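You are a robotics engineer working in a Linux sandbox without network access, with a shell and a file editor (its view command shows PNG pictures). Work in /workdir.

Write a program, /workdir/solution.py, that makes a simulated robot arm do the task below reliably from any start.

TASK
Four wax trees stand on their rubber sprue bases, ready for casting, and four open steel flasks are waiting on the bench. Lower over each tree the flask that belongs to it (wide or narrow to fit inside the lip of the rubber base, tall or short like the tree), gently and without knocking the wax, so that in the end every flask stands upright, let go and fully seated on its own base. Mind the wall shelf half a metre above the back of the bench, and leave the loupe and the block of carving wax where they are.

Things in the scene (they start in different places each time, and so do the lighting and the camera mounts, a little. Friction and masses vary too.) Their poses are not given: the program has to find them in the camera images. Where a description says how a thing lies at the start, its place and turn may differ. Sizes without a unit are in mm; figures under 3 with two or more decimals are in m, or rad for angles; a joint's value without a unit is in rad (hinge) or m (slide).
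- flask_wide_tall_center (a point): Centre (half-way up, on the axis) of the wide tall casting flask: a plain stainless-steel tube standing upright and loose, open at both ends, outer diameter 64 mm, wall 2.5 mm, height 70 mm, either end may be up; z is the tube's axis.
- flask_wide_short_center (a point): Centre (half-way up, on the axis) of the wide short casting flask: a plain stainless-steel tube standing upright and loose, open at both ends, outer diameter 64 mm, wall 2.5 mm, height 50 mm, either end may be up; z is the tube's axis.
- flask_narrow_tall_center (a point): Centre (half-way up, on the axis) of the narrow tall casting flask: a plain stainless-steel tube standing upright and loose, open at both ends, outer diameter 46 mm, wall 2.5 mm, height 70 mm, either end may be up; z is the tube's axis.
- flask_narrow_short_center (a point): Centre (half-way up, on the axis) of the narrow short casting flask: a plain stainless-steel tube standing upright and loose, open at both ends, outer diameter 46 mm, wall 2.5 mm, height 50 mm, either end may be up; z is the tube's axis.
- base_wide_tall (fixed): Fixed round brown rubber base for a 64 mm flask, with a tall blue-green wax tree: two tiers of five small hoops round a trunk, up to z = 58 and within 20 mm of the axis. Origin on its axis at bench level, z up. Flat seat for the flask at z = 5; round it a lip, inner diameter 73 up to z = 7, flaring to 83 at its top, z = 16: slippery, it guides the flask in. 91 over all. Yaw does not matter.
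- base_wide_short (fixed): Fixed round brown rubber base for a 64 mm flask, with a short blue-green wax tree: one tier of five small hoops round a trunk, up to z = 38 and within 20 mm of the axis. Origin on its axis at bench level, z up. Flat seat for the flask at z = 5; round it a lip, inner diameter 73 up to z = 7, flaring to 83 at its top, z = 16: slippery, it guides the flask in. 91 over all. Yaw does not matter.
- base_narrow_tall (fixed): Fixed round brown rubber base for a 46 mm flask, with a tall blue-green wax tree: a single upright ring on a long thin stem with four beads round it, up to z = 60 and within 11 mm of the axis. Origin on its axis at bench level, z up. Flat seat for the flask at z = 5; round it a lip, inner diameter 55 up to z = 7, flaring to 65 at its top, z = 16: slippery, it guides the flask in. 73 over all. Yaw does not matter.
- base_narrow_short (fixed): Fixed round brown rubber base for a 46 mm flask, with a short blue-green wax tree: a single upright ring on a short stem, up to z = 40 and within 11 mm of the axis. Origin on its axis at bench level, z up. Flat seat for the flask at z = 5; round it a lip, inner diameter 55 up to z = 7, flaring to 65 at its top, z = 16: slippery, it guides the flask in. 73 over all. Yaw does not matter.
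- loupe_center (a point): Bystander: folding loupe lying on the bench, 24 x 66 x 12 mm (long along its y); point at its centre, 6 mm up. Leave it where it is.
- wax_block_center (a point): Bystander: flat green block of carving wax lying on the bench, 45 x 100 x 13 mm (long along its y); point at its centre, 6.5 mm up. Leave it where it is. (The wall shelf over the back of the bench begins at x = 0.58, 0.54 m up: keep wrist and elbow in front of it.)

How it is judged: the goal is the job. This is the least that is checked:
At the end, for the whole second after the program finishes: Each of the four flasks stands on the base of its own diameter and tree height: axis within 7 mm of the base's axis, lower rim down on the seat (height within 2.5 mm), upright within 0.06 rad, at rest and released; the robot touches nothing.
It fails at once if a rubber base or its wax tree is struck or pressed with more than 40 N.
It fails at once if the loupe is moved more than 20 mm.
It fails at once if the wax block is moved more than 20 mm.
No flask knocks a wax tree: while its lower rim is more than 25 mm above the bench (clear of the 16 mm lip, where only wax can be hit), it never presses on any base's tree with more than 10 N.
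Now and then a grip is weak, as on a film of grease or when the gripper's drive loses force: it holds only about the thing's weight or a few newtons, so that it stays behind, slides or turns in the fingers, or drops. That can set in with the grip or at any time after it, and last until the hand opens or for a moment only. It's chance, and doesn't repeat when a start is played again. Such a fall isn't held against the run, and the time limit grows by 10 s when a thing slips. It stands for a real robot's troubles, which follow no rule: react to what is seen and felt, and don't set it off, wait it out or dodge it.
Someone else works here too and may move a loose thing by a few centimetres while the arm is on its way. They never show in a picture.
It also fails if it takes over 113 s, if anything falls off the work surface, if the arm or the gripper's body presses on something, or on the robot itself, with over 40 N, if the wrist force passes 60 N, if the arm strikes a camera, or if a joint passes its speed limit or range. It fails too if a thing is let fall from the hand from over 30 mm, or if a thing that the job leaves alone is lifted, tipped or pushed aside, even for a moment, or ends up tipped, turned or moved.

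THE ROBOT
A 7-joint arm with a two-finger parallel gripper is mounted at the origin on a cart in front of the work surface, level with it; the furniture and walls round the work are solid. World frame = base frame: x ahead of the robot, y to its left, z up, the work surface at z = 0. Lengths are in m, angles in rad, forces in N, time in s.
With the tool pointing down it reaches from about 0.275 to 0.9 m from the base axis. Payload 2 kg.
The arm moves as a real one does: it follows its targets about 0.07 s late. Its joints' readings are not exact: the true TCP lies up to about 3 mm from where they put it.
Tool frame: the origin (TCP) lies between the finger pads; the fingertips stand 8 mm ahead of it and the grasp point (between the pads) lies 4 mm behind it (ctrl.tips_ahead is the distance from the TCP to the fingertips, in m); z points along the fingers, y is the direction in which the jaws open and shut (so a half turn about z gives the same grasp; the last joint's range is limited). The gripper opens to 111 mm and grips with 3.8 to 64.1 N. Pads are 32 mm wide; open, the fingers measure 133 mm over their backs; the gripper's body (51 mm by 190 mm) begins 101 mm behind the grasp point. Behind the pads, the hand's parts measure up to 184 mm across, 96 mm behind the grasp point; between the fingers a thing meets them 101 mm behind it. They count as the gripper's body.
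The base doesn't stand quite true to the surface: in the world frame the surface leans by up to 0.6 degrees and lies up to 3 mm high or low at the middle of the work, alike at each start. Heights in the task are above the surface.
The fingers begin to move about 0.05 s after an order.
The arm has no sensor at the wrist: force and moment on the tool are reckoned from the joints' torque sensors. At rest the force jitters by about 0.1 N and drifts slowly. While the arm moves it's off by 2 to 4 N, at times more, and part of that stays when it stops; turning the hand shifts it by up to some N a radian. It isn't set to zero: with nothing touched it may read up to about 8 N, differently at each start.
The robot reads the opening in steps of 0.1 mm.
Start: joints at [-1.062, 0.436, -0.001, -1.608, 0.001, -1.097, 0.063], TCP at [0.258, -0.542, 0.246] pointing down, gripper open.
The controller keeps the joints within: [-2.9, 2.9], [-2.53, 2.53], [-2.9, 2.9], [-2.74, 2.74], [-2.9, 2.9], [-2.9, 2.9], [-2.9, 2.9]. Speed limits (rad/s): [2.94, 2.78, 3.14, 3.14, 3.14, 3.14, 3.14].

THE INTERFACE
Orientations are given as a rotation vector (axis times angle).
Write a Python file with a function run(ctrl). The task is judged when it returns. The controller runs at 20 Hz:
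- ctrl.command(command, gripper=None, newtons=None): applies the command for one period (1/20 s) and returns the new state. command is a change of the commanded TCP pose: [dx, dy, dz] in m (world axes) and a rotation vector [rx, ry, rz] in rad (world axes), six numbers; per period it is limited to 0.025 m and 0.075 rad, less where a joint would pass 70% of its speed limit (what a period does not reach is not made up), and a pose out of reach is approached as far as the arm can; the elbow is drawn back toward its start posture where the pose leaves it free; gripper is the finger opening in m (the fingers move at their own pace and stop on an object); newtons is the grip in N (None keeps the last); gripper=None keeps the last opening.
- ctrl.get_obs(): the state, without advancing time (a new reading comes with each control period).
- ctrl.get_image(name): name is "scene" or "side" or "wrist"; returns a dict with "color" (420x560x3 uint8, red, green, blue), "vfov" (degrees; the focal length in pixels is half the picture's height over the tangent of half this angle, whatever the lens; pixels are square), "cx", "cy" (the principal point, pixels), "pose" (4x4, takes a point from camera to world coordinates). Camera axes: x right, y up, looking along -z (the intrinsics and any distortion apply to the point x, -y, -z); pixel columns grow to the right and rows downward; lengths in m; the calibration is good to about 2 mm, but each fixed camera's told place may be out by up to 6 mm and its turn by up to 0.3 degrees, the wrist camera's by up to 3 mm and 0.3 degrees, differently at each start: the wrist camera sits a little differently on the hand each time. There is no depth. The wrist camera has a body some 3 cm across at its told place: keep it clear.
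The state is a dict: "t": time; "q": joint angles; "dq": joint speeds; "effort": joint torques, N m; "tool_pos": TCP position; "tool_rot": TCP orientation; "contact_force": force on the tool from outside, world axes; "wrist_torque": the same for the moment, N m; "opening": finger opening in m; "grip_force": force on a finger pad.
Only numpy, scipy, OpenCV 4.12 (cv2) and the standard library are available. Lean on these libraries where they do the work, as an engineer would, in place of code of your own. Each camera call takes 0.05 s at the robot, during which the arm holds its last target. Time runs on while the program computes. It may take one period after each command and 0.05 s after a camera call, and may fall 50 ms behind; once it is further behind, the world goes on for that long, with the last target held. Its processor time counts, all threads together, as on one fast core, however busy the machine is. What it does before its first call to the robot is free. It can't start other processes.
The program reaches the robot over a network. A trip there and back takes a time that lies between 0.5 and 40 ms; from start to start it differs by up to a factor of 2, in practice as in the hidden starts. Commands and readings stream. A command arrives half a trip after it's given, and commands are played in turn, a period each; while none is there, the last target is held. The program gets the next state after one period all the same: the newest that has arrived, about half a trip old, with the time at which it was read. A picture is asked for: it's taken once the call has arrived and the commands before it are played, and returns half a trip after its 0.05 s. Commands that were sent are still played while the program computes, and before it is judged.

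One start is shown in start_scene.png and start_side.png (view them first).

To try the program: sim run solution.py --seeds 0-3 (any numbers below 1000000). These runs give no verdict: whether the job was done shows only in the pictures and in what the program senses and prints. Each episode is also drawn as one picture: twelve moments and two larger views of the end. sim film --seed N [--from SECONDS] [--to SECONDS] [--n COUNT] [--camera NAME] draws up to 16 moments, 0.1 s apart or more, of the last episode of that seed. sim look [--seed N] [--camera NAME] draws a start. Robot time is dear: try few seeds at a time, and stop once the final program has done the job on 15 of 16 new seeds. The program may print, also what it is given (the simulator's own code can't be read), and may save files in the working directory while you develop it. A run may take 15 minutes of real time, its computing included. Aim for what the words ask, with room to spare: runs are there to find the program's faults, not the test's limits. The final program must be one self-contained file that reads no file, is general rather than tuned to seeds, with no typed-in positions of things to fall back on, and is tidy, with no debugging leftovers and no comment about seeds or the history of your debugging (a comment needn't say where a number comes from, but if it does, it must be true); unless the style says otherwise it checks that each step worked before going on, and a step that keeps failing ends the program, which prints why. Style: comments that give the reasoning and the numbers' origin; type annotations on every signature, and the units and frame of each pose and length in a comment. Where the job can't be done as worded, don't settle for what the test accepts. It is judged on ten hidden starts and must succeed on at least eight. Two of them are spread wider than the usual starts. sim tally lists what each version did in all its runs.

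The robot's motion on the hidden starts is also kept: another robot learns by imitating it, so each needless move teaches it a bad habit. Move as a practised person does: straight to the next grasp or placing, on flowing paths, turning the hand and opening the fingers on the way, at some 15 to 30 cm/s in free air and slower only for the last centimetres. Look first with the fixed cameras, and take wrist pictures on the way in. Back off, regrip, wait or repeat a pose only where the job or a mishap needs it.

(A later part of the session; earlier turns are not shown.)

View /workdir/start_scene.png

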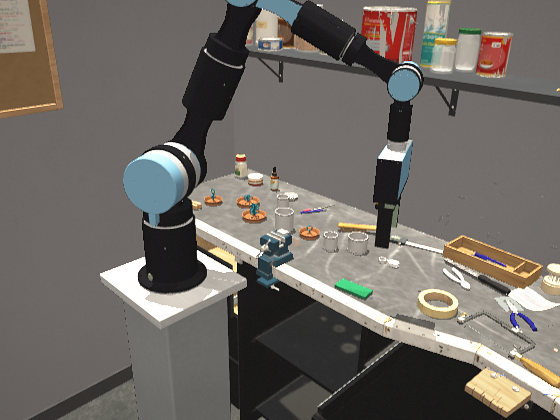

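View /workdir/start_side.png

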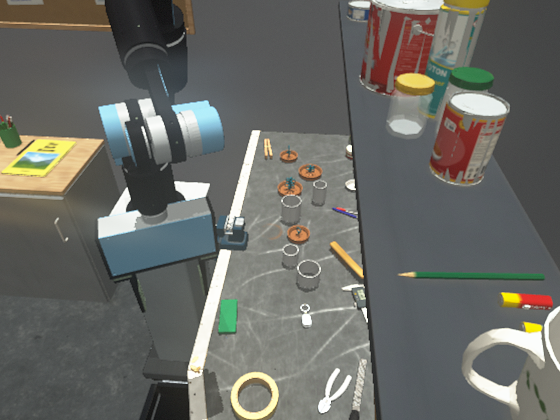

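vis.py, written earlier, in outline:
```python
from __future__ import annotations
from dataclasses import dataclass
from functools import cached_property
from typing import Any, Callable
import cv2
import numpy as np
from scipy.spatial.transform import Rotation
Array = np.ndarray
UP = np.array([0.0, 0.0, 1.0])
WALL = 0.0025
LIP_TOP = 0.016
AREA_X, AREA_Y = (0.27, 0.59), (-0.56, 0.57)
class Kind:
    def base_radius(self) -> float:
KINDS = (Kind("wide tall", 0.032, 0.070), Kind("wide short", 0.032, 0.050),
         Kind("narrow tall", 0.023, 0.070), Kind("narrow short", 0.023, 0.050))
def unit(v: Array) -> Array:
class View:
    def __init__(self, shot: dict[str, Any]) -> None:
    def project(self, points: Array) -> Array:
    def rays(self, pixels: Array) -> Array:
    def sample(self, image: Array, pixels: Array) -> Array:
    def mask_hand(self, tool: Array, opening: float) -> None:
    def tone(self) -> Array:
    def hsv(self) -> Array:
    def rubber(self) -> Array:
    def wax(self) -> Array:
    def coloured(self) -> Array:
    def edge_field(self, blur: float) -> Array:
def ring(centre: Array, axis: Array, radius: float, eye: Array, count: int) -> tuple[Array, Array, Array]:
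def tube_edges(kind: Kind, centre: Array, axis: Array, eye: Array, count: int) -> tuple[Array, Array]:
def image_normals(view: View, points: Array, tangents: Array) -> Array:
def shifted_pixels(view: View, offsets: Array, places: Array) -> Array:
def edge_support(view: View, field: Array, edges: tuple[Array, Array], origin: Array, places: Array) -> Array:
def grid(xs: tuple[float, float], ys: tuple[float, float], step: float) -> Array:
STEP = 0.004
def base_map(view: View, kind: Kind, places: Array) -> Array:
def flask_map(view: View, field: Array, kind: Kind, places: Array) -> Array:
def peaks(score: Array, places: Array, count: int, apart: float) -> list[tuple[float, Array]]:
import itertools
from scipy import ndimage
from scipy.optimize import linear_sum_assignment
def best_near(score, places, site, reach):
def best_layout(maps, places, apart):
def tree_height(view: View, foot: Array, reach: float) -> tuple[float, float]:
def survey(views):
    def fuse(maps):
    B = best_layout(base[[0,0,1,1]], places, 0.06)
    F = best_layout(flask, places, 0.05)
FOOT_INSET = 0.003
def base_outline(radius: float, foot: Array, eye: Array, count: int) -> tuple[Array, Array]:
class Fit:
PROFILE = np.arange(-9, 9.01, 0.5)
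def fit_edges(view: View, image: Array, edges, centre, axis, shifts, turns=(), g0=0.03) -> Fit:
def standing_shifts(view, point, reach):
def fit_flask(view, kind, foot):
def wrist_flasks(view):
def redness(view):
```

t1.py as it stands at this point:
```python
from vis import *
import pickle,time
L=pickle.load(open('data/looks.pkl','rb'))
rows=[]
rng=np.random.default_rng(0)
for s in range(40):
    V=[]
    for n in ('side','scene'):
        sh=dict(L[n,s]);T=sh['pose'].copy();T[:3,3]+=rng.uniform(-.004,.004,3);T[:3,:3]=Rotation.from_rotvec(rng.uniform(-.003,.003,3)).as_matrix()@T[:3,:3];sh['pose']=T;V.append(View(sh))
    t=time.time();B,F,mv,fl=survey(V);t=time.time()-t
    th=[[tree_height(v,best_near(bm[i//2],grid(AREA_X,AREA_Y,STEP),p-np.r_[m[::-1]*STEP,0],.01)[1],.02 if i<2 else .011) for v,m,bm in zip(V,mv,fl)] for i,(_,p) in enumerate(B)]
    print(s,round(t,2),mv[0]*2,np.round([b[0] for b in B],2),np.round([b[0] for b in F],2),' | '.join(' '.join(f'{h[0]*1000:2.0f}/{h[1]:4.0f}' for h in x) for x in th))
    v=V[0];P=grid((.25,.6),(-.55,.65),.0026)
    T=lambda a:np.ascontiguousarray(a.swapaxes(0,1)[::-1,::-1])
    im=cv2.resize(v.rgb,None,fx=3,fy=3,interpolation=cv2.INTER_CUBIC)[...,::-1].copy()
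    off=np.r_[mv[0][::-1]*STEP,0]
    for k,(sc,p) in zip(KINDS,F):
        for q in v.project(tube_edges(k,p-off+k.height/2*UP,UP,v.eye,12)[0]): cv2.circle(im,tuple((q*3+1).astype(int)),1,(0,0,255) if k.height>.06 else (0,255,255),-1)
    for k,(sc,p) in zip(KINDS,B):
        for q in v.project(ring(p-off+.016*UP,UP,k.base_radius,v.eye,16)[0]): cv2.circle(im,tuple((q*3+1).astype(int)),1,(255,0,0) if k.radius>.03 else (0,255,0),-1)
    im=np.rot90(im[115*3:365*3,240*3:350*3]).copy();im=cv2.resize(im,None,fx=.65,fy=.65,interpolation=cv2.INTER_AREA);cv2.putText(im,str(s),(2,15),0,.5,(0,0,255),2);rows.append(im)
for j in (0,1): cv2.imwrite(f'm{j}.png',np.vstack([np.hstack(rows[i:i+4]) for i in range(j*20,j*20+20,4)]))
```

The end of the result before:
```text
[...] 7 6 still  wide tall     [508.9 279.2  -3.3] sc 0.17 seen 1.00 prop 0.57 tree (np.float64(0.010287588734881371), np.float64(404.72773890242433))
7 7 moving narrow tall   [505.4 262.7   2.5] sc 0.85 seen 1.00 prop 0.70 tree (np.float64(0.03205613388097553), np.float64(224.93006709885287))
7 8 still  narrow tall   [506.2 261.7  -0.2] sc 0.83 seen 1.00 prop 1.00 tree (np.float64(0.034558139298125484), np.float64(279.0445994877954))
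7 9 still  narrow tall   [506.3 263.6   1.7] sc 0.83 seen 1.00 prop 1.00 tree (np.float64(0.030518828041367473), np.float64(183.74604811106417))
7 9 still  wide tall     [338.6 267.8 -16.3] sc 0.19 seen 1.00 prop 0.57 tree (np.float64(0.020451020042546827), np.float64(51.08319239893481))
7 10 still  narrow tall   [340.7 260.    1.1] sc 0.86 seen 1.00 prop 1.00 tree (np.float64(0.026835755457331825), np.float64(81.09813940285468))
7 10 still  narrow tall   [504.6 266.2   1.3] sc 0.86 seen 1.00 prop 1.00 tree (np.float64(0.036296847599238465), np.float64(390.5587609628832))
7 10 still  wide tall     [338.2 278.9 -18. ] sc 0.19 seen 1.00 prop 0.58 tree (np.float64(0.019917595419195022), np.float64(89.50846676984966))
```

```bash
cd /workdir; cat > ba.py <<'E'
import cv2,numpy as np,pickle,itertools
from scipy.spatial.transform import Rotation as R
from scipy.optimize import least_squares
np.set_printoptions(precision=4,suppress=True)
for k in (0,1):
  log,ims=pickle.load(open(f'data/s{k}.pkl','rb'));W=[i for i in ims if i['name']=='wrist']
  sift=cv2.SIFT_create(contrastThreshold=0.01);m=np.zeros((420,560),'uint8');m[:222]=1
  K=[sift.detectAndCompute(cv2.cvtColor(i['color'],cv2.COLOR_RGB2GRAY),m) for i in W]
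  f0=210/np.tan(np.radians(W[0]['vfov'])/2)
  def ground(i,p,x):
      u=(p-[W[i]['cx'],W[i]['cy']])/(f0*(1+x[6]));u=u*(1+x[7]*(u**2).sum(1,keepdims=True))
      T=W[i]['pose'];d=R.from_rotvec(x[:3]).apply(np.c_[u[:,0],-u[:,1],-np.ones(len(u))])@T[:3,:3].T;e=T[:3,3]+T[:3,:3]@np.r_[x[3:5],0]
      n=np.array([-x[8],-x[9],1]);return (e+d*((x[5]-n@(e-[.43,0,0]))/(d@n))[:,None])[:,:2]
  M=[]
  for a,b in itertools.combinations(range(len(W)),2):
      mm=[q for q,r in cv2.BFMatcher().knnMatch(K[a][1],K[b][1],k=2) if q.distance<.7*r.distance]
      if not mm: continue
      pa=np.array([K[a][0][q.queryIdx].pt for q in mm]);pb=np.array([K[b][0][q.trainIdx].pt for q in mm])
      ok=np.linalg.norm(ground(a,pa,np.zeros(10))-ground(b,pb,np.zeros(10)),axis=1)<.009
      M.append((a,b,pa[ok],pb[ok]))
  for free in (0,1):
    res=lambda x:np.r_[np.concatenate([(ground(a,pa,x)-ground(b,pb,x)).ravel() for a,b,pa,pb in M])*1000,x[6:8]*(1e5,1)[free]]
    r=least_squares(res,np.zeros(10),loss='cauchy',f_scale=.4,x_scale=.01);print(k,len(r.fun),r.x,np.median(abs(r.fun)),np.median(abs(res(np.zeros(10)))))
# vise top by triangulation of its white anvil
from vis import View
log,ims=pickle.load(open('data/s0.pkl','rb'))
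A=np.zeros((3,3));b=np.zeros(3)
for im,px in ((ims[0],(185+384/4,160+258/4)),(ims[1],(370-488/4,125+(1345-960)/4))):
    v=View(im);d=v.rays(np.array([px]))[0];P=np.eye(3)-np.outer(d,d);A+=P;b+=P@v.eye
print('vise anvil',np.linalg.solve(A,b))
E
python3 ba.py; OMP_NUM_THREADS=1 python3 t1.py | cut -c1-150
```

```text
0 4590 [ 0.0009 -0.0073 -0.0094 -0.0029  0.0017  0.0015 -0.     -0.      0.0035
  0.0025] 0.3312699124441362 1.166735761614024
0 4590 [ 0.0001 -0.0077 -0.0096 -0.003   0.0017  0.0026 -0.0039 -0.001   0.0027
  0.0022] 0.32410661060033874 1.166735761614024
1 5676 [ 0.0015 -0.006  -0.0072 -0.002  -0.0002  0.0023 -0.     -0.      0.0033
  0.0023] 0.30990520461371407 0.906945376021262
1 5676 [ 0.0011 -0.0061 -0.0073 -0.002  -0.0002  0.003  -0.0026 -0.0008  0.0029
  0.0021] 0.30450711178950374 0.906945376021262
vise anvil [ 0.3134 -0.1488  0.0946]
0 0.18 [4 4] [0.91 0.66 0.95 0.73] [0.68 0.62 0.67 0.44] 26/ 303 25/ 461 | 41/ 897 46/ 988 | 27/  85 27/  97 | 40/ 275 38/ 326
1 0.17 [0 0] [0.81 0.7  0.98 0.76] [0.56 0.68 0.53 0.64] 28/ 342 45/ 613 | 39/ 865 35/ 859 | 26/  83 26/ 139 | 43/ 375 37/ 396
2 0.18 [-2  4] [0.86 0.82 0.88 0.68] [0.72 0.56 0.38 0.72] 27/ 275 24/ 525 | 44/ 804 41/ 982 | 42/ 337 39/ 306 |  0/   0 26/ 141
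3 0.17 [2 6] [0.9  0.76 0.86 0.84] [0.57 0.65 0.7  0.58] 26/ 267 27/ 417 | 39/ 789 38/ 873 | 29/  76 26/ 146 | 35/ 290 35/ 257
4 0.18 [2 8] [0.86 0.73 0.83 0.78] [0.75 0.68 0.6  0.51] 28/ 283 27/ 375 | 40/ 905 39/ 982 | 35/  59 28/ 121 | 34/ 231 32/ 306
5 0.19 [2 0] [0.81 0.8  0.92 0.68] [0.65 0.62 0.67 0.55] 39/ 760 39/ 834 | 29/ 324 26/ 456 | 29/ 113 26/ 145 | 42/ 287  0/   0
6 0.18 [2 6] [0.83 0.78 0.92 0.91] [0.43 0.7  0.65 0.63] 37/ 733 37/ 855 | 28/ 384 27/ 462 | 40/ 370 37/ 378 | 25/  74 31/ 167
7 0.17 [0 2] [0.9  0.79 0.87 0.82] [0.67 0.76 0.34 0.65] 25/ 344 27/ 383 | 39/ 818 38/ 811 | 24/  63 27/ 126 | 39/ 223 36/ 278
8 0.17 [0 4] [0.85 0.82 0.91 0.88] [0.7  0.56 0.37 0.57] 35/ 705 40/ 745 | 30/ 194 29/ 367 | 36/ 197 38/ 360 | 25/  54 24/ 127
9 0.17 [0 4] [0.89 0.8  0.86 0.71] [0.56 0.49 0.55 0.49] 27/ 322 28/ 387 | 37/ 577 39/ 980 | 42/ 317 38/ 438 | 31/  72 28/ 190
10 0.18 [-2  2] [0.9  0.7  0.87 0.8 ] [0.58 0.57 0.52 0.62] 32/ 663 38/ 912 | 25/ 358 29/ 378 |  0/   0 27/ 115 | 36/ 275 28/ 210
11 0.17 [6 6] [0.78 0.75 0.79 0.78] [0.69 0.73 0.67 0.7 ] 40/ 830 41/1099 | 24/ 373 16/ 412 | 42/ 364 38/ 280 | 29/  56 19/ 202
12 0.17 [2 6] [0.77 0.65 0.76 0.75] [0.58 0.59 0.62 0.61] 42/ 667 37/ 597 | 27/ 366 33/ 251 | 30/  45 36/  61 | 40/ 424 34/ 308
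13 0.17 [4 4] [0.88 0.66 0.92 0.88] [0.63 0.71 0.56 0.6 ] 25/ 361 26/ 396 | 40/ 882 26/ 121 | 27/  63 29/ 134 | 43/ 292 39/ 345
14 0.17 [4 4] [0.81 0.81 0.82 0.82] [0.7  0.61 0.6  0.66] 26/ 353 27/ 449 | 36/ 672 36/ 764 | 30/  81 29/ 147 | 37/ 283 38/ 392
15 0.17 [4 4] [0.8  0.61 0.96 0.71] [0.59 0.49 0.51 0.59] 28/ 272 24/ 410 | 41/ 897 41/ 928 | 24/  97 29/ 155 | 40/ 366 18/  55
16 0.17 [-2  4] [0.79 0.76 0.87 0.86] [0.63 0.67 0.62 0.69] 38/ 695 37/ 855 | 25/ 368 32/ 232 |  0/   0 27/ 129 | 41/ 294 36/ 344
17 0.17 [2 6] [0.81 0.77 0.84 0.78] [0.61 0.53 0.52 0.65] 38/ 753 38/ 876 | 27/ 335 27/ 410 | 38/ 331 33/ 277 | 25/  55 28/ 128
18 0.17 [0 6] [0.84 0.81 0.91 0.87] [0.5  0.64 0.6  0.47] 38/ 594 40/ 829 | 24/ 375 25/ 339 |  0/   0 27/ 149 | 38/ 342 38/ 311
19 0.17 [4 4] [0.87 0.78 0.89 0.8 ] [0.61 0.6  0.53 0.65] 28/ 293 26/ 457 | 39/ 861 39/1050 | 31/  52 27/ 110 | 42/ 390 39/ 402
20 0.17 [0 4] [0.89 0.87 0.75 0.65] [0.65 0.82 0.78 0.82] 25/ 446 27/ 539 | 38/ 867 37/1033 | 29/ 219 27/ 203 | 29/ 132 36/  65
21 0.18 [0 2] [0.88 0.65 0.95 0.91] [0.45 0.61 0.56 0.54] 27/ 369 27/ 433 | 40/ 910 39/1078 | 27/  71 28/  95 | 41/ 363 39/ 299
22 0.17 [2 0] [0.88 0.82 0.95 0.57] [0.53 0.64 0.71 0.71] 30/ 276 27/ 374 | 39/ 616 38/ 766 | 26/  65 30/ 129 | 38/ 271 37/ 258
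23 0.17 [2 6] [0.86 0.81 0.77 0.72] [0.61 0.56 0.54 0.71] 29/ 381 29/ 428 | 40/ 715 39/ 912 | 31/  46 31/ 199 | 39/ 287 39/ 352
24 0.17 [2 0] [0.87 0.74 0.98 0.94] [0.59 0.64 0.65 0.61] 37/ 672 39/ 880 | 27/ 384 31/ 418 | 24/ 127 25/  85 | 38/ 251 36/ 249
25 0.17 [4 6] [0.82 0.81 0.78 0.75] [0.69 0.6  0.5  0.66] 27/ 297 29/ 387 | 41/ 699 39/1041 | 24/  73 27/ 136 | 39/ 229 36/ 424
26 0.17 [4 2] [0.86 0.77 0.7  0.69] [0.6  0.57 0.63 0.45] 27/ 301 29/ 404 | 38/ 706 38/ 918 | 45/ 229 34/ 334 | 28/  44  0/   0
27 0.17 [2 4] [0.88 0.81 0.91 0.56] [0.56 0.46 0.59 0.77] 22/ 407 27/ 417 | 38/ 806 38/ 952 | 25/  52 29/ 176 | 40/ 344 32/ 281
28 0.17 [2 4] [0.88 0.62 0.88 0.82] [0.69 0.83 0.61 0.57] 37/ 675 40/ 889 | 27/ 336  0/   0 | 27/  60 29/  95 | 42/ 340 34/ 450
29 0.18 [4 8] [0.86 0.72 0.87 0.58] [0.63 0.61 0.66 0.72] 28/ 265 27/ 442 | 42/ 603 40/ 995 | 39/ 263 26/ 472 |  0/   0 31/ 158
30 0.18 [0 2] [0.75 0.74 0.94 0.92] [0.45 0.77 0.74 0.71] 38/ 950 37/1028 | 28/ 385 27/ 563 | 28/  92 31/ 138 | 39/ 366 35/ 260
31 0.18 [-4  0] [0.89 0.86 0.81 0.6 ] [0.51 0.72 0.53 0.52] 24/ 338 26/ 345 | 36/ 683 39/ 799 | 40/ 281 37/ 299 | 27/  65 25/ 113
32 0.18 [2 6] [0.84 0.83 0.9  0.69] [0.58 0.47 0.64 0.53] 41/ 832 40/ 927 | 24/ 277 26/ 382 | 38/ 253 37/ 368 | 32/  86 30/ 152
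33 0.18 [4 4] [0.87 0.67 0.88 0.77] [0.71 0.58 0.55 0.29] 27/ 419 26/ 485 | 41/1002 40/1113 | 41/ 368 37/ 364 | 28/ 103 30/ 160
34 0.17 [2 8] [0.83 0.78 0.9  0.87] [0.49 0.53 0.45 0.67] 39/ 735 38/ 884 | 26/ 250 25/ 340 |  0/   0 26/ 108 | 39/ 188 36/ 273
35 0.17 [2 4] [0.9  0.73 0.88 0.81] [0.73 0.59 0.47 0.58] 39/ 687 38/ 940 | 23/ 278 27/ 407 | 27/  53 27/ 171 | 39/ 259 40/ 419
36 0.17 [0 0] [0.86 0.84 0.98 0.86] [0.55 0.54 0.64 0.57] 36/ 606 40/ 858 | 28/ 345 27/ 452 | 35/ 223 38/ 364 | 24/  46 29/ 125
37 0.17 [2 4] [0.83 0.71 0.88 0.88] [0.58 0.55 0.41 0.67] 39/ 649 39/ 911 | 28/ 321 28/ 466 | 31/  57 25/ 111 | 42/ 248 35/ 298
38 0.17 [4 6] [0.9  0.78 0.91 0.73] [0.75 0.66 0.73 0.67] 26/ 311 29/ 363 | 38/ 644 38/ 986 | 28/  48 28/ 108 | 41/ 286 39/ 423
39 0.17 [8 6] [0.82 0.69 0.78 0.68] [0.61 0.58 0.54 0.55] 28/ 289 28/ 415 | 37/ 571 36/ 815 | 40/ 261 27/ 260 | 28/  35 31/  47
```

```bash
cd /workdir; cat > t3.py <<'E'
from vis import *
import pickle
L=pickle.load(open('data/looks.pkl','rb'))
log,ims=pickle.load(open('data/s0.pkl','rb'))
rows=[]
for im in (ims[0],ims[1],ims[3+3],ims[-3]):
  r=[]
  for z in (0.0,0.05,0.095):
    v=View(im);P=grid((.22,.42),(-.25,-.0),.0005)+z*UP
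    a=np.ascontiguousarray(v.sample(v.rgb,v.project(P)).swapaxes(0,1)[::-1,::-1,::-1])
    for x in (.25,.3,.35,.4): a[int((.42-x)/.0005),::4]=(0,255,255)
    for y in (-.2,-.15,-.1,-.05): a[::4,int((0-y)/.0005)]=(0,255,255)
    r.append(a)
  rows.append(np.hstack(r))
cv2.imwrite('m0.png',np.vstack(rows))
print([ (round(o['t'],2),round(o['opening'],4)) for _,_,o in log[80:100]])
E
python3 t3.py
```

View /workdir/m0.png

```text
[(4.42, 0.1111), (4.47, 0.1049), (4.52, 0.0932), (4.57, 0.0847), (4.62, 0.0816), (4.67, 0.0805), (4.72, 0.0802), (4.77, 0.08), (4.82, 0.08), (4.87, 0.08), (4.92, 0.08), (4.97, 0.08), (5.02, 0.08), (5.07, 0.08), (5.12, 0.08), (5.22, 0.08), (5.27, 0.08), (5.32, 0.08), (5.37, 0.08), (5.42, 0.08)]
```

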